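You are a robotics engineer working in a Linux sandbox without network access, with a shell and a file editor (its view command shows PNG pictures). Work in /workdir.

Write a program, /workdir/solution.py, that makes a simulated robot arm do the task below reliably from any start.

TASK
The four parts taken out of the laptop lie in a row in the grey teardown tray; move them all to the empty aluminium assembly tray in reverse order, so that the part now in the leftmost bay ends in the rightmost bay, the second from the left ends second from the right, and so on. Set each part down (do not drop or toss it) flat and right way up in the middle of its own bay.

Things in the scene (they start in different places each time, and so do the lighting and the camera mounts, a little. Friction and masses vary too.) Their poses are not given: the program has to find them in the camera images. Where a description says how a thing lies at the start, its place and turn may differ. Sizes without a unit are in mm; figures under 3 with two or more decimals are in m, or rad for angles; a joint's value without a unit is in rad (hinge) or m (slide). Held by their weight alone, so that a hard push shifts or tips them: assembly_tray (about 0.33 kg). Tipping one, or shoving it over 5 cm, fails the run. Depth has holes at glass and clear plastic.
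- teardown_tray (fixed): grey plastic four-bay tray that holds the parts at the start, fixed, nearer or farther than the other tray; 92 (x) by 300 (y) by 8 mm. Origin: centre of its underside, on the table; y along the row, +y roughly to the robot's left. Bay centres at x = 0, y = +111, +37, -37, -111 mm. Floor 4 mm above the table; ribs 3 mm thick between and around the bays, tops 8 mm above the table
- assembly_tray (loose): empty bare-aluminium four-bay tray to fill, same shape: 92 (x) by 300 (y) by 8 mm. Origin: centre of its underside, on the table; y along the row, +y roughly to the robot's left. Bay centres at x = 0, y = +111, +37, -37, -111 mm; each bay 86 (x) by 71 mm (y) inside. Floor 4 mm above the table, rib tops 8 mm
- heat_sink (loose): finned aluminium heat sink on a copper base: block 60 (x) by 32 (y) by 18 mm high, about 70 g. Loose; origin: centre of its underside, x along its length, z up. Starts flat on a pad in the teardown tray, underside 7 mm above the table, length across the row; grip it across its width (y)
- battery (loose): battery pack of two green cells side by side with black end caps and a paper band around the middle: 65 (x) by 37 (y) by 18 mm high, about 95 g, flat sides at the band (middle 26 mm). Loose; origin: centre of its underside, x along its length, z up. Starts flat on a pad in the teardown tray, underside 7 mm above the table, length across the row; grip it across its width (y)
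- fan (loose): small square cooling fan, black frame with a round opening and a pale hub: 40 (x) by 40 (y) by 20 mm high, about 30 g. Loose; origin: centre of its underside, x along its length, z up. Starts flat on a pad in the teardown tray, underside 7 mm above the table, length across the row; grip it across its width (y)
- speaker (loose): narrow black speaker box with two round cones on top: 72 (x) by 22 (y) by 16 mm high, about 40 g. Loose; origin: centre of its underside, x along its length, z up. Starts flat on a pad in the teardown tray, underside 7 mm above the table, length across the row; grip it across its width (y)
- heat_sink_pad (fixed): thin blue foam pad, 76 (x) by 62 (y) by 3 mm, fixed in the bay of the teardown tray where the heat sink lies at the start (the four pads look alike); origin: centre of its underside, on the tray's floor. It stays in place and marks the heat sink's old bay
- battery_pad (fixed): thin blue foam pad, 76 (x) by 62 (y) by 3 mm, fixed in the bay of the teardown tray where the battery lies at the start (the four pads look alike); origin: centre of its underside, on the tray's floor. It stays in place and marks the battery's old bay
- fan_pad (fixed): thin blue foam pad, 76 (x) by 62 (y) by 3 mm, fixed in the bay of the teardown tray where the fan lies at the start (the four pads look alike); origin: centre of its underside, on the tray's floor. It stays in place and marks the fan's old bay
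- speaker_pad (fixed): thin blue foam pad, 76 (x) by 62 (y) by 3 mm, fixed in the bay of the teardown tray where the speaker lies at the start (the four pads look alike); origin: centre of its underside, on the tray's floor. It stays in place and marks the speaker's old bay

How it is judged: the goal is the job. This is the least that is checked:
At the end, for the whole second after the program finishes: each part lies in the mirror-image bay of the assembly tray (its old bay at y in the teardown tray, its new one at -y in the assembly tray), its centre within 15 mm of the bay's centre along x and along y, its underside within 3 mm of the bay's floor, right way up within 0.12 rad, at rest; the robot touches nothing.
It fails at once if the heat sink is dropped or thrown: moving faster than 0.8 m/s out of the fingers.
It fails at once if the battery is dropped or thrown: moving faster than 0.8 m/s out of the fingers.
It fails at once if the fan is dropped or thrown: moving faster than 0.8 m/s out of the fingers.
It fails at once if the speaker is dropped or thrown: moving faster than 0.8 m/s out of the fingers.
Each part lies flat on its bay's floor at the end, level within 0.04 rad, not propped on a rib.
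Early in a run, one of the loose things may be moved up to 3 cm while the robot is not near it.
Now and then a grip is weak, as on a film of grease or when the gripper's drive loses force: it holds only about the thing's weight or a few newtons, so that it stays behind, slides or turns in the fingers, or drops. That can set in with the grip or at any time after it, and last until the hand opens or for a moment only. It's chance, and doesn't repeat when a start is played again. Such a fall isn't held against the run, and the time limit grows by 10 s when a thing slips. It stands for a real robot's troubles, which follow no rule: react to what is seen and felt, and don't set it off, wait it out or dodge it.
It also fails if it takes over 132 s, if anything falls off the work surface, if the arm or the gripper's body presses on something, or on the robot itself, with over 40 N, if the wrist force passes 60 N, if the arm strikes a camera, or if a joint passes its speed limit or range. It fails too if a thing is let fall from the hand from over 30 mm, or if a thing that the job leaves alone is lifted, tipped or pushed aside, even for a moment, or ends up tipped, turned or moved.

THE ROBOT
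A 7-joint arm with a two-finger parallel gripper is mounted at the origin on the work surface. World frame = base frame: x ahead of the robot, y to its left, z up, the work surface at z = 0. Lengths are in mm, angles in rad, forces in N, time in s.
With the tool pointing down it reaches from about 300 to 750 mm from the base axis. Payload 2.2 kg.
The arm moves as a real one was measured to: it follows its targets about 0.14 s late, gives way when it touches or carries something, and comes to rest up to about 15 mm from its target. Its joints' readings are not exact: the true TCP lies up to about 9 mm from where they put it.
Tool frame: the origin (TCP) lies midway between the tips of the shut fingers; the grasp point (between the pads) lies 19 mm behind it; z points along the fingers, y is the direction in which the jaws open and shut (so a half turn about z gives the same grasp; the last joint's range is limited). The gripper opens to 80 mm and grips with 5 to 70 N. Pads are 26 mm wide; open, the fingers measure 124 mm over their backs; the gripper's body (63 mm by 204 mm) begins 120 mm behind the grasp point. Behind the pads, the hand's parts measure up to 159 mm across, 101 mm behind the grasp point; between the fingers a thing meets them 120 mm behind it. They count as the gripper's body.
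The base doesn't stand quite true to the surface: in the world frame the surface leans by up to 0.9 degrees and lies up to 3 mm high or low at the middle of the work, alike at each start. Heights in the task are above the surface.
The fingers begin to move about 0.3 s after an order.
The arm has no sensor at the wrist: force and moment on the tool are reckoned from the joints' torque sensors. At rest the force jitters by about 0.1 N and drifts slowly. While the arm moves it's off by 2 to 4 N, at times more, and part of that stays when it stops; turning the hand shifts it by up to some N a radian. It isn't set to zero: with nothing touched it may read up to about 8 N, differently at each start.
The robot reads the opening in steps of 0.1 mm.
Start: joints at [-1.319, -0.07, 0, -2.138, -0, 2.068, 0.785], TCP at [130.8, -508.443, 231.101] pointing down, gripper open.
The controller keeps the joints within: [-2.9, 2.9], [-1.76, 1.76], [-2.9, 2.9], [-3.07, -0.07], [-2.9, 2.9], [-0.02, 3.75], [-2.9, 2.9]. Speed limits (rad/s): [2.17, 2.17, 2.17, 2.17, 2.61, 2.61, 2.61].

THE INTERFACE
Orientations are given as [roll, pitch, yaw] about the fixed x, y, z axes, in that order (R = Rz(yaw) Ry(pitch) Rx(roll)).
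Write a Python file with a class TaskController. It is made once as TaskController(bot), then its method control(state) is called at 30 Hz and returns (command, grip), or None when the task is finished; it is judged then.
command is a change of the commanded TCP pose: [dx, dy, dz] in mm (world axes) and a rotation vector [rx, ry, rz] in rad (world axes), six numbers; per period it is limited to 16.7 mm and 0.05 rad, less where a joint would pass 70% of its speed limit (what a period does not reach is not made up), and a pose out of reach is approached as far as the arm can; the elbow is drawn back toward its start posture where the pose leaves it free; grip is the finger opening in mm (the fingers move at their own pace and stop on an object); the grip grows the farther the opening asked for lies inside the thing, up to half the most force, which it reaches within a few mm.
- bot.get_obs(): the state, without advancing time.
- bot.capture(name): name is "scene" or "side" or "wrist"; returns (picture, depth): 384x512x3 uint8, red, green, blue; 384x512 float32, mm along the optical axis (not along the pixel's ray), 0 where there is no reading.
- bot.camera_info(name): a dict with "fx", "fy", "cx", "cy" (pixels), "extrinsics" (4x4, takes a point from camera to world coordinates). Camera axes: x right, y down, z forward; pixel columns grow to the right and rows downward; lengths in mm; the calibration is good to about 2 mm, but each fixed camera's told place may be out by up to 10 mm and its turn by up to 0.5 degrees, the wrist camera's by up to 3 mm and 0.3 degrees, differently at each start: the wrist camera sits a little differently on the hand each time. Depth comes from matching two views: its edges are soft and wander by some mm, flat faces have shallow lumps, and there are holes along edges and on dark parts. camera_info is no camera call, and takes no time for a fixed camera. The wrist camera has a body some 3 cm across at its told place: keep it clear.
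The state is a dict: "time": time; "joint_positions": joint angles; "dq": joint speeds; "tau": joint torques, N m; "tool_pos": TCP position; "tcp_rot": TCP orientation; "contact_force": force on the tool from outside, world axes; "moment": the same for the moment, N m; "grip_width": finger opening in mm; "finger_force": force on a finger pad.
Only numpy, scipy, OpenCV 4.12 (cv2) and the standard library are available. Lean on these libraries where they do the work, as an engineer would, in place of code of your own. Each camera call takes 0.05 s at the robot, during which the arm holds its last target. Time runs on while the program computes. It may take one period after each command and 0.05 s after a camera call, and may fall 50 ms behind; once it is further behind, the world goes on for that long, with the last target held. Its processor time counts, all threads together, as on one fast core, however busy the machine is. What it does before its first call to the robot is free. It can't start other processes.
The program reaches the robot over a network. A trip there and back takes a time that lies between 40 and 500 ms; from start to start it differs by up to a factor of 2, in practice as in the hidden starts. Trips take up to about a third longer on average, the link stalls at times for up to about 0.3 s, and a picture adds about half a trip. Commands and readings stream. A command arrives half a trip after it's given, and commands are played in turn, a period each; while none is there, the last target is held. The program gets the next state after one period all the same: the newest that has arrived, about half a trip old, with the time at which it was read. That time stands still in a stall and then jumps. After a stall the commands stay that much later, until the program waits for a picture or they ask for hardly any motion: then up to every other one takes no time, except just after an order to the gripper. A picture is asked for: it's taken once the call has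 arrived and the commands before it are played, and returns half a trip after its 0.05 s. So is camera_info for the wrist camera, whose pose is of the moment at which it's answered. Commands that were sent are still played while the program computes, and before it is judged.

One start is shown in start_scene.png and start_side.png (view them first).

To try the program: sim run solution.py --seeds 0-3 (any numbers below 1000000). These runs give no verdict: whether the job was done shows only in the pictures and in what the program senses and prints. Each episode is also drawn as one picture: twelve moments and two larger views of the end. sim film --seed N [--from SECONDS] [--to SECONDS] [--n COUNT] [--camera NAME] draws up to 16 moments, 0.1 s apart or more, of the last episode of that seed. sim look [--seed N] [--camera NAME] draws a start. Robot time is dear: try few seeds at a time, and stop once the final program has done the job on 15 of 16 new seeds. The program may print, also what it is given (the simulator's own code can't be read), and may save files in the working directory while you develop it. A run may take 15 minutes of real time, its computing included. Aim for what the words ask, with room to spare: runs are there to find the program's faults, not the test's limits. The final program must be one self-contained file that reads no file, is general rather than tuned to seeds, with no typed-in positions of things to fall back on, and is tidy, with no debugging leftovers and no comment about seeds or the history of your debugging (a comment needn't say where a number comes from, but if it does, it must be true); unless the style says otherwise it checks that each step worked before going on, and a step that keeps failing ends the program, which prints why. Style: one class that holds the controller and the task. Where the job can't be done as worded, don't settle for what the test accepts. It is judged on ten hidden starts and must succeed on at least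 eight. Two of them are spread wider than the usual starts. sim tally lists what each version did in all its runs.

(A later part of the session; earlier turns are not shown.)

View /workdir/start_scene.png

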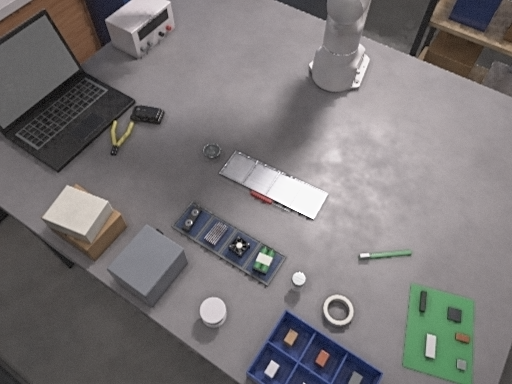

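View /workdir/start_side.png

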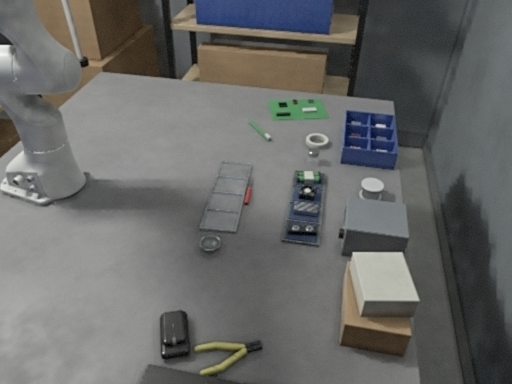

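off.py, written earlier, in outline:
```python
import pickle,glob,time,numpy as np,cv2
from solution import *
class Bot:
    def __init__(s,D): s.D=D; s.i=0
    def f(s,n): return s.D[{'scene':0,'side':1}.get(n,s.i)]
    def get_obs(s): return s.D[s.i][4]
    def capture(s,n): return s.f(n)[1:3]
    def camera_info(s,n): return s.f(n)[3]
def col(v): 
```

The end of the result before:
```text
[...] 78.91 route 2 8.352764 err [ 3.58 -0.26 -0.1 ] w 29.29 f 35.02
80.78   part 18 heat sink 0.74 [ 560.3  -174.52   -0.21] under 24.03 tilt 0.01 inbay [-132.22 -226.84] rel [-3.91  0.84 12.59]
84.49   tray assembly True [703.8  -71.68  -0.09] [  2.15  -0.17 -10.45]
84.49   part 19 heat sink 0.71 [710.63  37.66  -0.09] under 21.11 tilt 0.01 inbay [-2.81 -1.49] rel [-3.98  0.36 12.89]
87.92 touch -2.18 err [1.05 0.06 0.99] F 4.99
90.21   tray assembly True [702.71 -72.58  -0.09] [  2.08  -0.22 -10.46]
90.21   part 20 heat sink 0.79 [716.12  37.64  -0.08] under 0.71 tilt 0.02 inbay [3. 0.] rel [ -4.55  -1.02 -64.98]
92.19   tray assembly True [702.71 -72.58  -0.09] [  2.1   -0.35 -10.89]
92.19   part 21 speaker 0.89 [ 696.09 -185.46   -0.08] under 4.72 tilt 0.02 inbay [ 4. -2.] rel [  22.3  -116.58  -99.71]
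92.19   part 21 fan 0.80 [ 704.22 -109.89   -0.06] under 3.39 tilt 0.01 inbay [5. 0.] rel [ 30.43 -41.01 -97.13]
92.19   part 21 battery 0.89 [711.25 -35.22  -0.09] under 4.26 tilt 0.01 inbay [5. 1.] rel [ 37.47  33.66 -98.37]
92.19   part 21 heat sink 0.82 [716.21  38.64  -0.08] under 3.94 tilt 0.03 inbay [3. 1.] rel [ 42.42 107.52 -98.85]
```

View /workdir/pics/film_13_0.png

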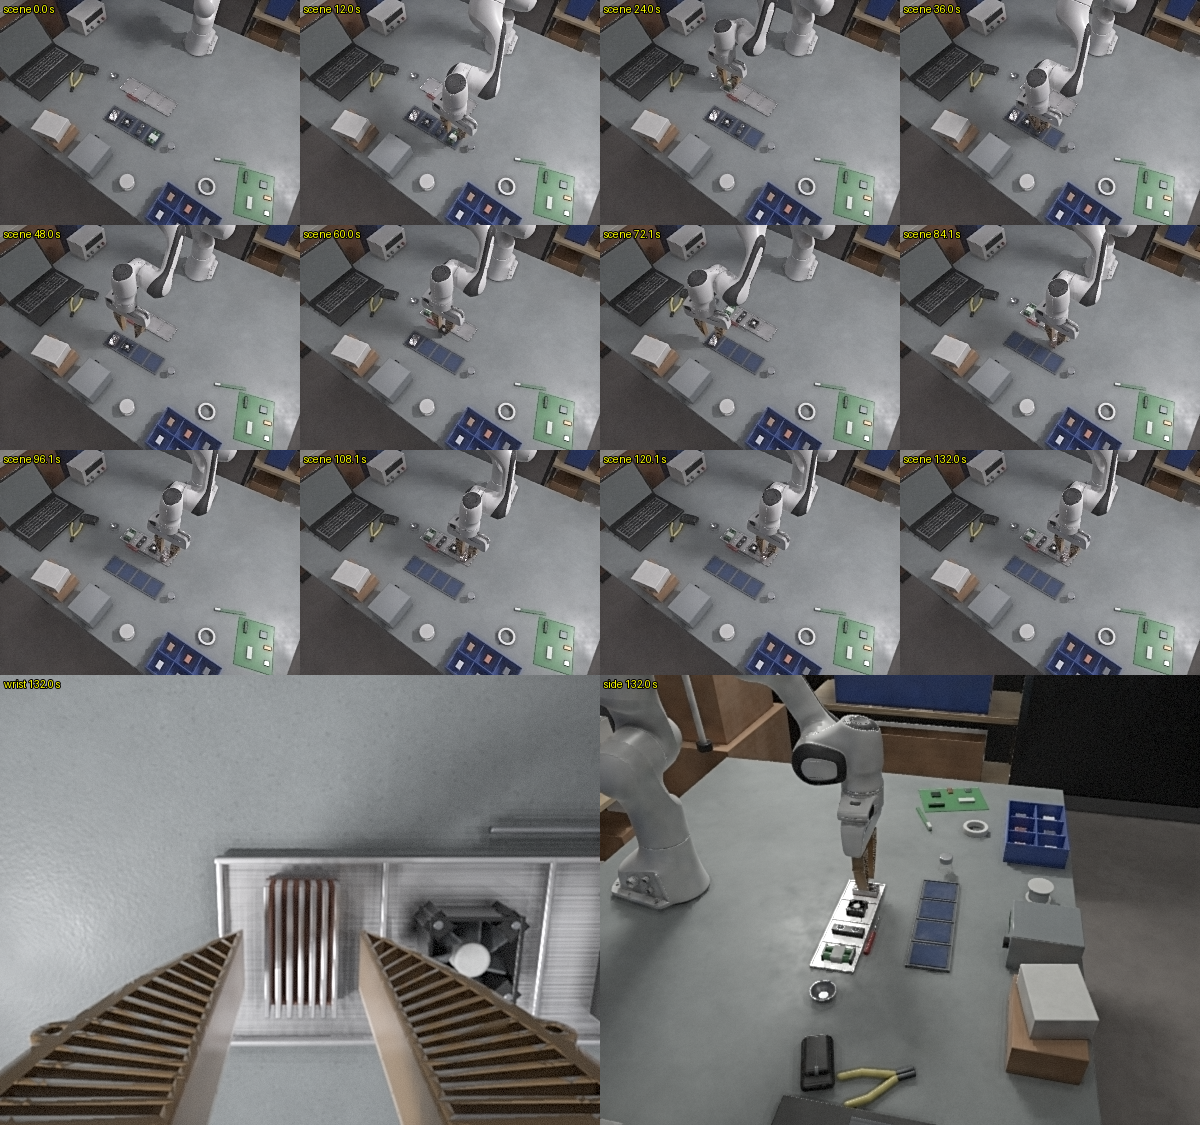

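```bash
cd /workdir; cp d/run_17588.pkl d/a4.pkl; cat > off3.py <<'E'
from off import *
D,L=pickle.load(open('d/a4.pkl','rb'))
for st,p,tr,o in L[::4]:
    if 27<st['time']<35.5 or 38<st['time']<42.5 or 68<st['time']<71.5: print(round(st['time'],2),p.round(1),(st['tool_pos']-p).round(1),tr[:3].round(1),(tr[3:]*100).round(1),st['contact_force'].round(1),st['grip_width'].__round__(1),round(st['finger_force'],1))
b=Bot(D); c=TaskController(b); c.trays={'teardown':np.array([577.23,-69.36,-0.12]),'assembly':np.array([702.61,-73.6,-0.09])}
b.i=2;c.look(); ims=[]
for i in (5,9,13,18,16,20,10,8):
    b.i=i; v=c.look(); v.height=v.height*.7; x,y=(c.state['tool_pos'][:2]-MAP_ORIGIN).astype(int); ims.append(cv2.resize(col(v)[x-55:x+55,y-50:y+50],None,fx=4,fy=4,interpolation=0))
cv2.imwrite('m.png',np.vstack([np.hstack(ims[:4]),np.hstack(ims[4:])]))
for i,p in ((2,[561,-175,-.21]),(16,[561,-175,-.21]),(18,[561,-175,-.21]),(20,[716,38,-.08]),(21,[716,38,-.08]),(12,[570,-103,-.07])):
    b.i=i;c.look(); d=D[i][2]; tp,tr=c.tool_pose(); P=tr.apply(c.unproject(d,c.lens)[d>0]@c.mount_rot.T+c.mount_pos)+tp
    k=c.inside(*c.to_local(P[:,:2],np.array(p)).T,(54,28))>.5; print(i,np.percentile(c.height_of(P[k]),[5,50,80,90,95,98,99.5]))
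E
python3 off3.py
```

View /workdir/m.png

```text
27.05 [578.5 -27.7  50.8] [ 0.5 -0.7 -0.5] [ 6.7 -0.3 -0.3] [-2.4 -0.2 -1.2] [ 1.5 -0.3  0.1] 70.0 0.0
27.4 [578.2 -27.4  47.8] [ 1.7 -1.1  2.5] [ 6.4 -0.1 -0.3] [-2.3 -0.  -1.2] [ 2.9 -0.2  1.8] 70.0 0.0
27.53 [577.6 -26.8  40. ] [ 2.2 -1.7 10.1] [ 6.   0.1 -0.2] [-2.2  0.1 -1.2] [ 3.3 -0.4  2.1] 70.0 0.0
27.67 [577.3 -26.5  37. ] [ 1.5 -2.  10.3] [ 5.8  0.4 -0.2] [-2.1  0.1 -1.2] [ 2.9 -1.9  0.5] 70.0 0.0
27.8 [577.3 -26.5  37. ] [ 1.2 -1.7  4.5] [ 5.6  0.7 -0.1] [-1.9  0.1 -1.2] [ 2.6 -1.3 -0.4] 63.8 0.0
27.93 [577.3 -26.5  37. ] [ 0.7 -1.4 -0.3] [ 5.4  1.1 -0.2] [-1.8 -0.1 -1.2] [ 1.6 -2.3  0.9] 56.6 0.0
28.07 [577.3 -26.5  37. ] [ 0.6 -1.4 -1.4] [5.2 1.5 0.2] [-1.6 -0.2 -1.4] [ 1.9 -2.8  0.1] 56.1 0.0
28.2 [577.3 -26.5  37. ] [ 1.1 -1.4 -1.2] [5.  1.8 0.5] [-1.4 -0.4 -1.6] [ 2.1 -3.  -1.1] 56.0 0.0
28.33 [577.3 -26.5  37. ] [ 1.6 -1.1 -1.1] [4.6 2.2 0.8] [-1.3 -0.4 -1.7] [ 2.8 -3.2 -0.6] 56.0 0.0
28.47 [577.3 -26.5  37. ] [ 1.9 -0.8 -1. ] [4.1 2.4 1.1] [-1.2 -0.5 -1.8] [ 2.9 -3.9 -0.1] 56.0 0.0
28.6 [577.3 -26.5  37. ] [ 2.1 -0.6 -1. ] [3.6 2.6 1.3] [-1.1 -0.5 -1.9] [ 2.5 -4.4  0.4] 56.0 0.0
28.73 [577.3 -26.5  37. ] [ 2.2 -0.4 -0.9] [3.  2.7 1.6] [-1.1 -0.6 -1.9] [ 2.5 -3.7  0.1] 56.0 0.0
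28.87 [577.3 -26.5  37. ] [ 2.3 -0.3 -0.9] [2.4 2.8 1.8] [-1.1 -0.6 -1.9] [ 2.2 -3.7  0.1] 56.0 0.0
29.0 [577.3 -26.5  37. ] [ 2.3 -0.2 -0.9] [1.8 2.9 2.1] [-1.  -0.6 -1.9] [ 2.  -3.   0.2] 56.0 0.0
29.13 [577.3 -26.5  37. ] [ 2.3 -0.1 -0.9] [1.2 3.  2.3] [-1.  -0.6 -1.8] [ 2.3 -2.2  0.1] 56.0 0.0
29.27 [577.3 -26.5  37. ] [ 2.3 -0.  -0.9] [0.6 3.  2.5] [-1.  -0.6 -1.8] [ 2.4 -2.3 -0.6] 56.0 0.0
29.4 [577.3 -26.5  37. ] [ 2.3  0.1 -0.9] [-0.   3.   2.8] [-1.  -0.7 -1.8] [ 2.3 -2.4 -0.7] 56.0 0.0
29.53 [577.3 -26.5  37. ] [ 2.3  0.1 -0.9] [-0.6  2.9  3. ] [-1.1 -0.7 -1.7] [ 1.9 -2.4 -0.8] 56.0 0.0
29.67 [577.3 -26.5  37. ] [ 2.3  0.1 -0.9] [-1.3  2.9  3.2] [-1.1 -0.7 -1.7] [ 1.8 -2.6 -1. ] 56.0 0.0
29.8 [577.3 -26.5  37. ] [ 2.3  0.1 -0.9] [-1.9  2.9  3.5] [-1.1 -0.7 -1.7] [ 1.8 -2.5 -1.3] 56.0 0.0
29.93 [577.3 -26.5  37. ] [ 2.2  0.  -1. ] [-2.5  2.9  3.7] [-1.1 -0.7 -1.6] [ 1.7 -3.  -1.1] 56.0 0.0
30.07 [577.3 -26.5  37. ] [ 2.   0.  -1.2] [-3.   2.9  4. ] [-1.1 -0.7 -1.6] [ 2.1 -2.4 -1.1] 56.0 0.0
30.2 [577.4 -26.5  36.6] [ 1.7  0.  -1.1] [-3.5  2.9  4.4] [-1.1 -0.8 -1.5] [ 2.3 -1.5 -1.1] 56.0 0.0
30.33 [577.4 -26.5  33.3] [1.4 0.  1.9] [-3.9  2.9  4.4] [-1.1 -0.8 -1.5] [ 2.9 -0.9 -2. ] 56.0 0.0
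30.47 [577.5 -26.6  28. ] [0.9 0.  6.6] [-4.3  2.8  4.4] [-1.1 -0.8 -1.5] [ 3.4 -0.3 -2.4] 56.0 0.0
30.6 [577.6 -26.6  22.1] [-0.3  0.1 11. ] [-4.4  2.8  4.5] [-1.1 -0.8 -1.4] [ 2.4 -0.4 -0.4] 56.0 0.0
30.73 [577.8 -26.6  16.8] [-2.3  0.2 13.7] [-4.1  2.8  4.4] [-1.1 -0.7 -1.4] [ 3.7 -0.  -0.8] 56.0 0.0
30.87 [577.8 -26.6  13.5] [-3.9  0.3 13.6] [-3.2  2.7  4.4] [-1.1 -0.6 -1.3] [ 2.9 -1.4 -1.2] 56.0 0.0
31.0 [577.8 -26.6  13. ] [-4.4  0.4  9.6] [-2.1  2.6  4. ] [-1.1 -0.6 -1.3] [ 1.1 -2.8 -0.8] 56.0 0.0
31.13 [577.8 -26.6  13. ] [-4.8  0.4  5.6] [-0.9  2.5  3.3] [-1.1 -0.5 -1.2] [ 3.3 -2.5 -1.9] 56.0 0.0
31.27 [577.8 -26.6  13. ] [-5.2  0.3  3.8] [0.4 2.4 2.4] [-1.1 -0.5 -1.2] [ 3.6 -2.2 -1.4] 56.0 0.0
31.4 [577.8 -26.6  13. ] [-5.2  0.3  3.4] [1.8 2.4 1.5] [-1.1 -0.5 -1.2] [ 3.  -2.6 -0.6] 56.0 0.0
31.53 [577.8 -26.6  13. ] [-5.1  0.3  3.1] [3.2 2.3 0.6] [-1.1 -0.5 -1.1] [ 2.5 -3.1 -0.2] 56.0 0.0
31.67 [577.8 -26.6  13. ] [-4.8  0.4  2.4] [ 4.5  2.2 -0.1] [-1.1 -0.5 -1.1] [ 2.6 -3.2 -0.3] 56.0 0.0
31.8 [577.8 -26.6  13. ] [-3.9  0.3  1.6] [ 5.6  2.1 -0.6] [-1.1 -0.5 -1. ] [ 2.  -2.3 -1.5] 56.0 0.0
31.93 [577.8 -26.6  13. ] [-2.5  0.3  0.8] [ 6.4  2.  -0.9] [-1.1 -0.5 -1. ] [ 2.1 -3.9  0.8] 56.0 0.0
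32.07 [577.8 -26.6  13. ] [-1.1  0.2  0.2] [ 6.8  1.9 -1. ] [-1.1 -0.4 -0.9] [ 0.8 -3.1  0.7] 56.0 0.0
32.2 [577.8 -26.6  13. ] [-0.1  0.2 -0.3] [ 6.9  1.9 -1. ] [-1.2 -0.4 -0.9] [ 0.7 -3.  -0.5] 56.0 0.0
32.33 [577.8 -26.6  13. ] [ 0.6  0.1 -0.5] [ 6.9  1.9 -0.9] [-1.2 -0.4 -0.8] [ 0.5 -1.6 -2.1] 56.0 0.0
32.47 [577.8 -26.6  13. ] [ 0.9  0.1 -0.5] [ 6.9  1.9 -0.9] [-1.2 -0.4 -0.8] [ 0.6 -1.5 -2.4] 56.0 0.0
32.6 [577.8 -26.6  13. ] [ 1.   0.1 -0.5] [ 6.9  1.9 -0.9] [-1.2 -0.4 -0.8] [ 0.8 -1.5 -2.6] 56.0 0.0
32.73 [577.8 -26.6  13. ] [ 1.   0.1 -0.5] [ 6.9  1.9 -0.9] [-1.2 -0.4 -0.8] [ 0.7 -1.4 -2.3] 53.2 0.0
32.87 [577.8 -26.6  13. ] [ 1.   0.1 -0.5] [ 6.9  1.9 -0.9] [-1.2 -0.4 -0.8] [ 0.5 -1.4 -2.3] 41.1 0.0
33.0 [577.8 -26.6  13. ] [ 1.   0.1 -0.5] [ 6.9  1.9 -0.9] [-1.2 -0.4 -0.8] [ 0.6 -1.6 -2.2] 37.9 35.0
33.13 [577.8 -26.6  16.9] [ 1.   0.1 -4.3] [ 6.6  1.9 -0.8] [-1.2 -0.3 -0.8] [ 0.6 -1.6 -2.2] 37.9 35.0
33.27 [577.8 -26.6  24.6] [  1.2   0.1 -11.9] [ 6.4  1.8 -0.7] [-1.2 -0.2 -0.8] [ 0.8 -1.7 -3.1] 37.9 35.0
33.4 [577.8 -26.6  30. ] [  3.2  -0.  -16. ] [ 5.7  1.8 -0.7] [-1.2 -0.1 -0.7] [ 2.5 -1.  -2.9] 37.9 35.0
33.53 [577.8 -26.6  30.3] [  5.6  -0.2 -13.7] [ 4.5  1.9 -0.5] [-1.2  0.1 -0.7] [ 3.2 -1.8 -0. ] 37.9 35.0
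33.67 [577.8 -26.6  30.3] [  6.9  -0.3 -11.1] [2.9 1.9 0.8] [-1.1  0.3 -0.6] [ 2.9 -2.9 -1.9] 37.9 35.0
33.8 [577.8 -26.6  30.3] [ 6.4 -0.3 -9.7] [1.3 2.  2.4] [-1.1  0.4 -0.6] [ 3.5 -2.6 -0. ] 37.9 35.0
33.93 [577.8 -26.6  30.3] [ 5.8 -0.2 -8.6] [-0.3  2.1  4. ] [-1.1  0.5 -0.5] [ 3.1 -2.4 -0.8] 37.9 35.0
34.07 [577.8 -26.6  30.3] [ 5.4 -0.2 -7.1] [-1.8  2.1  5.6] [-1.1  0.5 -0.5] [ 3.8 -1.7 -0.8] 37.9 35.0
34.2 [577.8 -26.6  30.3] [ 5.1 -0.2 -5.6] [-3.2  2.2  7.2] [-1.1  0.5 -0.5] [ 3.1 -2.1 -0.4] 37.9 35.0
34.33 [577.8 -26.6  30.3] [ 4.9 -0.2 -3.9] [-4.5  2.2  8.4] [-1.1  0.5 -0.4] [ 3.1 -2.1 -0.8] 37.9 35.0
34.47 [577.8 -26.6  30.3] [ 4.9 -0.3 -2.1] [-5.8  2.3  9.1] [-1.1  0.5 -0.4] [ 2.1 -0.9 -2.2] 37.9 35.0
34.6 [577.8 -26.6  30.3] [ 4.6 -0.3 -0.6] [-7.1  2.4  9.4] [-1.   0.5 -0.3] [ 2.6 -2.4 -1.6] 37.9 35.0
34.73 [577.8 -26.6  30.3] [ 3.5 -0.2  0.2] [-8.1  2.5  9.4] [-1.   0.5 -0.3] [ 2.6 -1.9 -1.5] 37.9 35.0
34.87 [577.8 -26.6  30.3] [ 2.  -0.2  0.5] [-8.8  2.5  9.3] [-1.   0.5 -0.3] [ 3.1 -2.3 -2.2] 37.9 35.0
35.0 [577.8 -26.6  30.3] [ 0.5 -0.1  0.6] [-9.1  2.5  9.2] [-1.   0.4 -0.2] [ 3.9 -1.8 -1.4] 37.9 35.0
35.13 [577.8 -26.6  30.3] [-0.7 -0.1  0.6] [-9.   2.6  9.1] [-1.   0.3 -0.2] [ 2.9 -1.7 -0.7] 37.9 35.0
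38.17 [ 698.  -109.2   31.9] [-0.9  0.5  0.9] [4.3 2.8 1.8] [0.5 0.4 0.8] [ 2.4 -3.1 -1.7] 37.9 35.0
38.3 [ 700.9 -108.8   26.8] [-3.6  0.   5.9] [4.4 2.6 1.8] [0.5 0.4 0.7] [ 2.1 -3.5 -1.1] 37.9 35.0
38.43 [ 702.7 -108.5   23.6] [-4.9 -0.1  7.9] [4.5 2.5 1.8] [0.6 0.3 0.7] [ 3.7 -3.5 -0.2] 37.9 35.0
38.57 [ 702.7 -108.5   23.6] [-3.4  0.1  4.2] [4.6 2.3 1.9] [0.6 0.3 0.7] [ 3.2 -2.2 -0.3] 37.9 35.0
38.7 [ 702.7 -108.5   23.6] [-2.2  0.1  0.4] [5.  2.2 2.1] [0.6 0.2 0.6] [ 2.2 -1.8 -1.6] 37.9 35.0
38.83 [ 702.7 -108.5   23.6] [-1.3 -0.  -0.9] [5.4 2.2 2.3] [0.6 0.1 0.4] [ 1.6 -0.8 -2.4] 37.9 35.0
38.97 [ 702.7 -108.5   23.6] [-0.4 -0.1 -0.4] [5.6 2.2 2.5] [ 0.6 -0.   0.2] [ 1.7 -1.2 -3.2] 37.9 35.0
39.1 [ 702.7 -108.5   23. ] [ 0.2 -0.2  0.7] [5.6 2.3 2.5] [ 0.5 -0.1 -0.1] [ 3.3 -1.1 -0.6] 37.9 35.0
39.23 [ 702.7 -108.5   20.9] [ 0.4 -0.1  3. ] [5.5 2.3 2.5] [ 0.5 -0.1 -0.3] [ 2.8 -0.8 -0.5] 37.9 35.0
39.37 [ 702.7 -108.5   18.8] [ 0.3 -0.1  4.9] [5.4 2.3 2.5] [ 0.5 -0.1 -0.5] [ 2.6 -0.9 -0.7] 37.9 35.0
39.5 [ 702.7 -108.5   16.6] [-0.3  0.   5.7] [5.4 2.4 2.5] [ 0.4 -0.2 -0.7] [ 2.8 -1.1 -1. ] 37.9 35.0
39.63 [ 702.7 -108.5   14.5] [-1.2  0.2  5.7] [5.6 2.3 2.5] [ 0.4 -0.3 -0.9] [ 4.3 -1.1 -0.9] 37.9 35.0
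39.77 [ 702.7 -108.5   12.4] [-1.5  0.2  5.6] [6.  2.3 2.5] [ 0.3 -0.5 -1.1] [ 2.4 -1.6 -0.5] 37.9 35.0
39.9 [ 702.7 -108.5   11.3] [-1.1  0.2  4.5] [6.3 2.2 2.5] [ 0.2 -0.7 -1.3] [ 2.4 -1.2 -0.6] 37.9 35.0
40.03 [ 702.7 -108.5   10.2] [-0.6  0.1  3.6] [6.5 2.2 2.5] [ 0.2 -0.7 -1.4] [ 1.5 -1.1  0.7] 37.9 35.0
40.17 [ 702.7 -108.5    9.2] [-0.2 -0.   3.4] [6.5 2.2 2.5] [ 0.2 -0.7 -1.4] [ 2.8 -1.1 -0.1] 37.9 35.0
40.19 [ 702.7 -108.5    8.1] [-0.1 -0.   4.2] [6.5 2.2 2.5] [ 0.2 -0.7 -1.4] [ 2.9 -1.2 -0. ] 37.9 35.0
40.43 [ 702.7 -108.5    7. ] [ 0.2 -0.1  4.8] [6.5 2.2 2.5] [ 0.2 -0.7 -1.4] [ 2.9 -2.7  0.3] 37.9 35.0
40.57 [ 702.7 -108.5    6. ] [ 0.2 -0.1  5.9] [6.5 2.2 2.5] [ 0.2 -0.7 -1.4] [ 2.9 -2.9  0.9] 37.9 35.0
40.7 [ 702.7 -108.5    4.9] [ 0.4 -0.1  6.9] [6.5 2.2 2.5] [ 0.2 -0.7 -1.4] [ 2.9 -2.4  1.9] 37.9 35.0
40.83 [ 702.7 -108.5    9.3] [ 0.5 -0.1  2.5] [6.5 2.2 2.5] [ 0.2 -0.7 -1.4] [ 3.1 -3.   2.1] 37.9 35.0
40.97 [ 702.7 -108.5   10.8] [ 0.7 -0.1  1. ] [6.5 2.2 2.5] [ 0.2 -0.7 -1.4] [ 3.3 -2.6  2.6] 37.9 35.0
41.1 [ 702.7 -108.5   10.8] [ 0.8 -0.1  1. ] [6.5 2.2 2.5] [ 0.2 -0.7 -1.4] [ 3.2 -2.9  0.8] 37.9 35.0
41.23 [ 702.7 -108.5   10.8] [ 0.8 -0.1  1. ] [6.5 2.2 2.5] [ 0.2 -0.7 -1.4] [ 3.1 -2.9  0.7] 37.9 35.0
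41.37 [ 702.7 -108.5   10.8] [ 0.8 -0.1  1. ] [6.5 2.2 2.5] [ 0.2 -0.7 -1.4] [ 3.3 -2.9  0.5] 38.1 23.2
41.5 [ 702.7 -108.5   10.8] [0.8 0.  1. ] [6.5 2.2 2.5] [ 0.2 -0.7 -1.4] [ 3.7 -3.  -0.4] 47.9 0.0
41.63 [ 702.7 -108.5   10.8] [0.8 0.3 1. ] [6.5 2.2 2.5] [ 0.2 -0.7 -1.4] [ 3.8 -3.6 -0. ] 52.7 0.0
41.77 [ 702.7 -108.5   10.8] [0.9 0.4 1. ] [6.5 2.2 2.5] [ 0.2 -0.7 -1.4] [ 4.  -3.6 -0.2] 53.0 0.0
41.9 [ 702.7 -108.5   16.6] [ 0.9  0.4 -4.8] [6.2 2.1 2.6] [ 0.2 -0.7 -1.6] [ 4.1 -3.8 -0.2] 53.0 0.0
42.03 [ 702.7 -108.5   31.1] [  1.    0.4 -19.2] [6.  2.  2.7] [ 0.1 -0.7 -1.7] [ 3.2 -3.6 -0.1] 53.0 0.0
42.17 [ 702.7 -108.5   49.9] [  3.5   0.  -35.6] [5.4 1.9 2.7] [ 0.1 -0.6 -1.8] [ 2.9 -2.6 -0.8] 53.0 0.0
42.3 [ 702.7 -108.5   68.8] [  6.7  -0.4 -45.4] [3.9 2.  2.6] [ 0.1 -0.4 -1.9] [ 4.1 -2.5 -2.1] 53.0 0.0
42.43 [ 702.7 -108.5   83.3] [  8.   -0.4 -42.1] [2.3 2.1 2.5] [ 0.  -0.1 -1.9] [ 3.4 -2.6 -3.2] 53.0 0.0
68.02 [ 561.5 -174.8   11.3] [ 1.3 -0.7  1.1] [-0.8 -3.8  0.2] [-2.2 -0.2  1.8] [ 3.4 -0.7 -1.1] 48.0 0.0
68.15 [ 561.5 -174.8   11.3] [ 1.  -0.5  0. ] [-1.  -3.7  0.2] [-2.2 -0.3  1.8] [ 1.8 -1.7  0.1] 48.0 0.0
68.28 [ 561.5 -174.8   11.3] [ 1.2 -0.5  0. ] [-1.  -3.7  0.2] [-2.2 -0.3  1.8] [ 1.6 -2.3  0.3] 48.0 0.0
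68.42 [ 561.5 -174.8   11.3] [ 1.2 -0.5 -0. ] [-1.  -3.7  0.2] [-2.2 -0.3  1.8] [ 1.7 -2.4  0.8] 48.0 0.0
68.55 [ 561.5 -174.8   11.3] [ 1.2 -0.5 -0. ] [-1.  -3.7  0.2] [-2.2 -0.3  1.8] [ 1.9 -2.1  0.9] 48.0 0.0
68.68 [ 561.5 -174.8   11.3] [ 1.2 -0.5 -0. ] [-1.  -3.7  0.2] [-2.2 -0.3  1.8] [ 1.8 -2.   1. ] 39.5 0.0
68.82 [ 561.5 -174.8   11.3] [ 1.2 -0.5 -0.1] [-1.  -3.7  0.2] [-2.2 -0.3  1.8] [ 1.8 -2.1  0.9] 29.3 35.0
68.95 [ 561.5 -174.8   11.5] [ 1.2 -0.5 -0.3] [-1.1 -3.7  0.2] [-2.2 -0.3  1.8] [ 1.6 -2.1  1. ] 29.2 35.0
69.08 [ 561.5 -174.8   16.2] [ 1.2 -0.5 -5. ] [-1.5 -3.5  0.2] [-2.2 -0.3  1.8] [ 1.9 -2.2  0.8] 31.6 3.9
69.22 [ 561.5 -174.8   23.6] [  1.2  -0.5 -12.4] [-1.8 -3.4  0.2] [-2.2 -0.3  1.7] [ 1.9 -2.1  0.9] 31.6 3.8
69.35 [ 561.5 -174.8   29.4] [  1.4  -0.5 -17.9] [-2.1 -3.3  0.3] [-2.2 -0.3  1.7] [ 1.7 -2.4  0.2] 31.6 3.8
69.48 [ 561.5 -174.8   30.3] [  2.9  -0.9 -15.9] [-2.7 -3.1  1. ] [-2.1 -0.2  1.7] [ 2.1 -3.7 -1. ] 31.5 3.8
69.62 [ 561.5 -174.8   30.3] [  4.2  -1.2 -10.9] [-3.7 -2.8  2.3] [-2.1 -0.   1.6] [ 1.6 -1.7 -0.8] 31.3 3.8
69.75 [ 561.5 -174.8   30.3] [ 4.4 -1.3 -7.4] [-4.9 -2.4  3.9] [-2.   0.2  1.6] [ 2.8 -1.8  0.2] 30.9 3.8
69.88 [ 561.5 -174.8   30.3] [ 3.9 -1.2 -5.8] [-6.  -2.1  5.5] [-2.   0.4  1.6] [ 3.4 -2.1 -1.1] 30.5 3.8
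70.02 [ 561.5 -174.8   30.3] [ 3.2 -1.  -4.7] [-6.9 -1.8  6.9] [-1.9  0.6  1.5] [ 2.9 -2.5 -0.1] 30.1 3.8
70.15 [ 561.5 -174.8   30.3] [ 2.5 -0.8 -3.4] [-7.6 -1.6  7.9] [-1.9  0.7  1.5] [ 2.  -2.5 -0.5] 29.5 3.8
70.28 [ 561.5 -174.8   30.3] [ 2.6 -0.8 -1. ] [-8.3 -1.4  8.5] [-1.9  0.8  1.4] [ 2.  -3.2  0. ] 22.2 0.0
70.42 [ 561.5 -174.8   30.3] [ 2.  -0.6  1. ] [-8.9 -1.2  8.4] [-1.9  0.9  1.4] [ 2.9 -2.4 -0.5] 20.1 0.0
70.55 [ 561.5 -174.8   30.3] [ 1.3 -0.3  1. ] [-9.1 -1.1  8.2] [-1.9  0.9  1.3] [ 2.3 -1.7 -0.5] 20.0 0.0
70.68 [ 561.5 -174.8   30.3] [ 0.5 -0.1  0.4] [-9.1 -1.1  8.2] [-1.9  0.9  1.3] [ 2.9 -3.6  0.5] 20.0 0.0
70.82 [ 561.5 -174.8   30.3] [0.  0.  0.1] [-9.1 -1.1  8.2] [-1.9  0.9  1.3] [ 3.6 -3.1 -0.1] 20.0 0.0
70.95 [ 561.5 -174.8   30.3] [0.  0.  0.1] [-9.1 -1.1  8.2] [-1.9  0.9  1.3] [ 3.8 -2.9 -0.3] 22.7 0.0
71.08 [ 561.5 -174.8   30.3] [0.  0.  0.1] [-9.1 -1.1  8.2] [-1.9  0.9  1.3] [ 3.7 -3.1 -0.4] 34.8 0.0
71.22 [ 561.5 -174.8   30.3] [0.  0.  0.1] [-9.1 -1.1  8.2] [-1.9  0.9  1.3] [ 3.7 -3.2 -0.3] 44.1 0.0
71.27 [ 561.5 -174.8   30.3] [0.  0.  0.1] [-9.1 -1.1  8.2] [-1.9  0.9  1.3] [ 3.7 -3.3 -0.4] 44.6 0.0
71.48 [ 561.5 -174.8   30.3] [0.  0.  0.1] [-9.1 -1.1  8.2] [-1.9  0.9  1.3] [ 3.7 -3.2 -0.3] 45.0 0.0
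2 [19.897 22.48  23.701 24.205 24.599 24.918 25.354]
16 [11.874 17.973 22.971 23.917 24.399 24.89  25.291]
18 [30.719 37.421 43.053 44.012 44.548 45.353 62.003]
20 [ 9.086 14.361 18.827 19.988 20.522 21.194 21.756]
21 [17.773 20.111 21.327 21.804 22.161 22.572 22.929]
12 [20.406 24.803 25.534 25.894 26.153 26.429 26.798]
```

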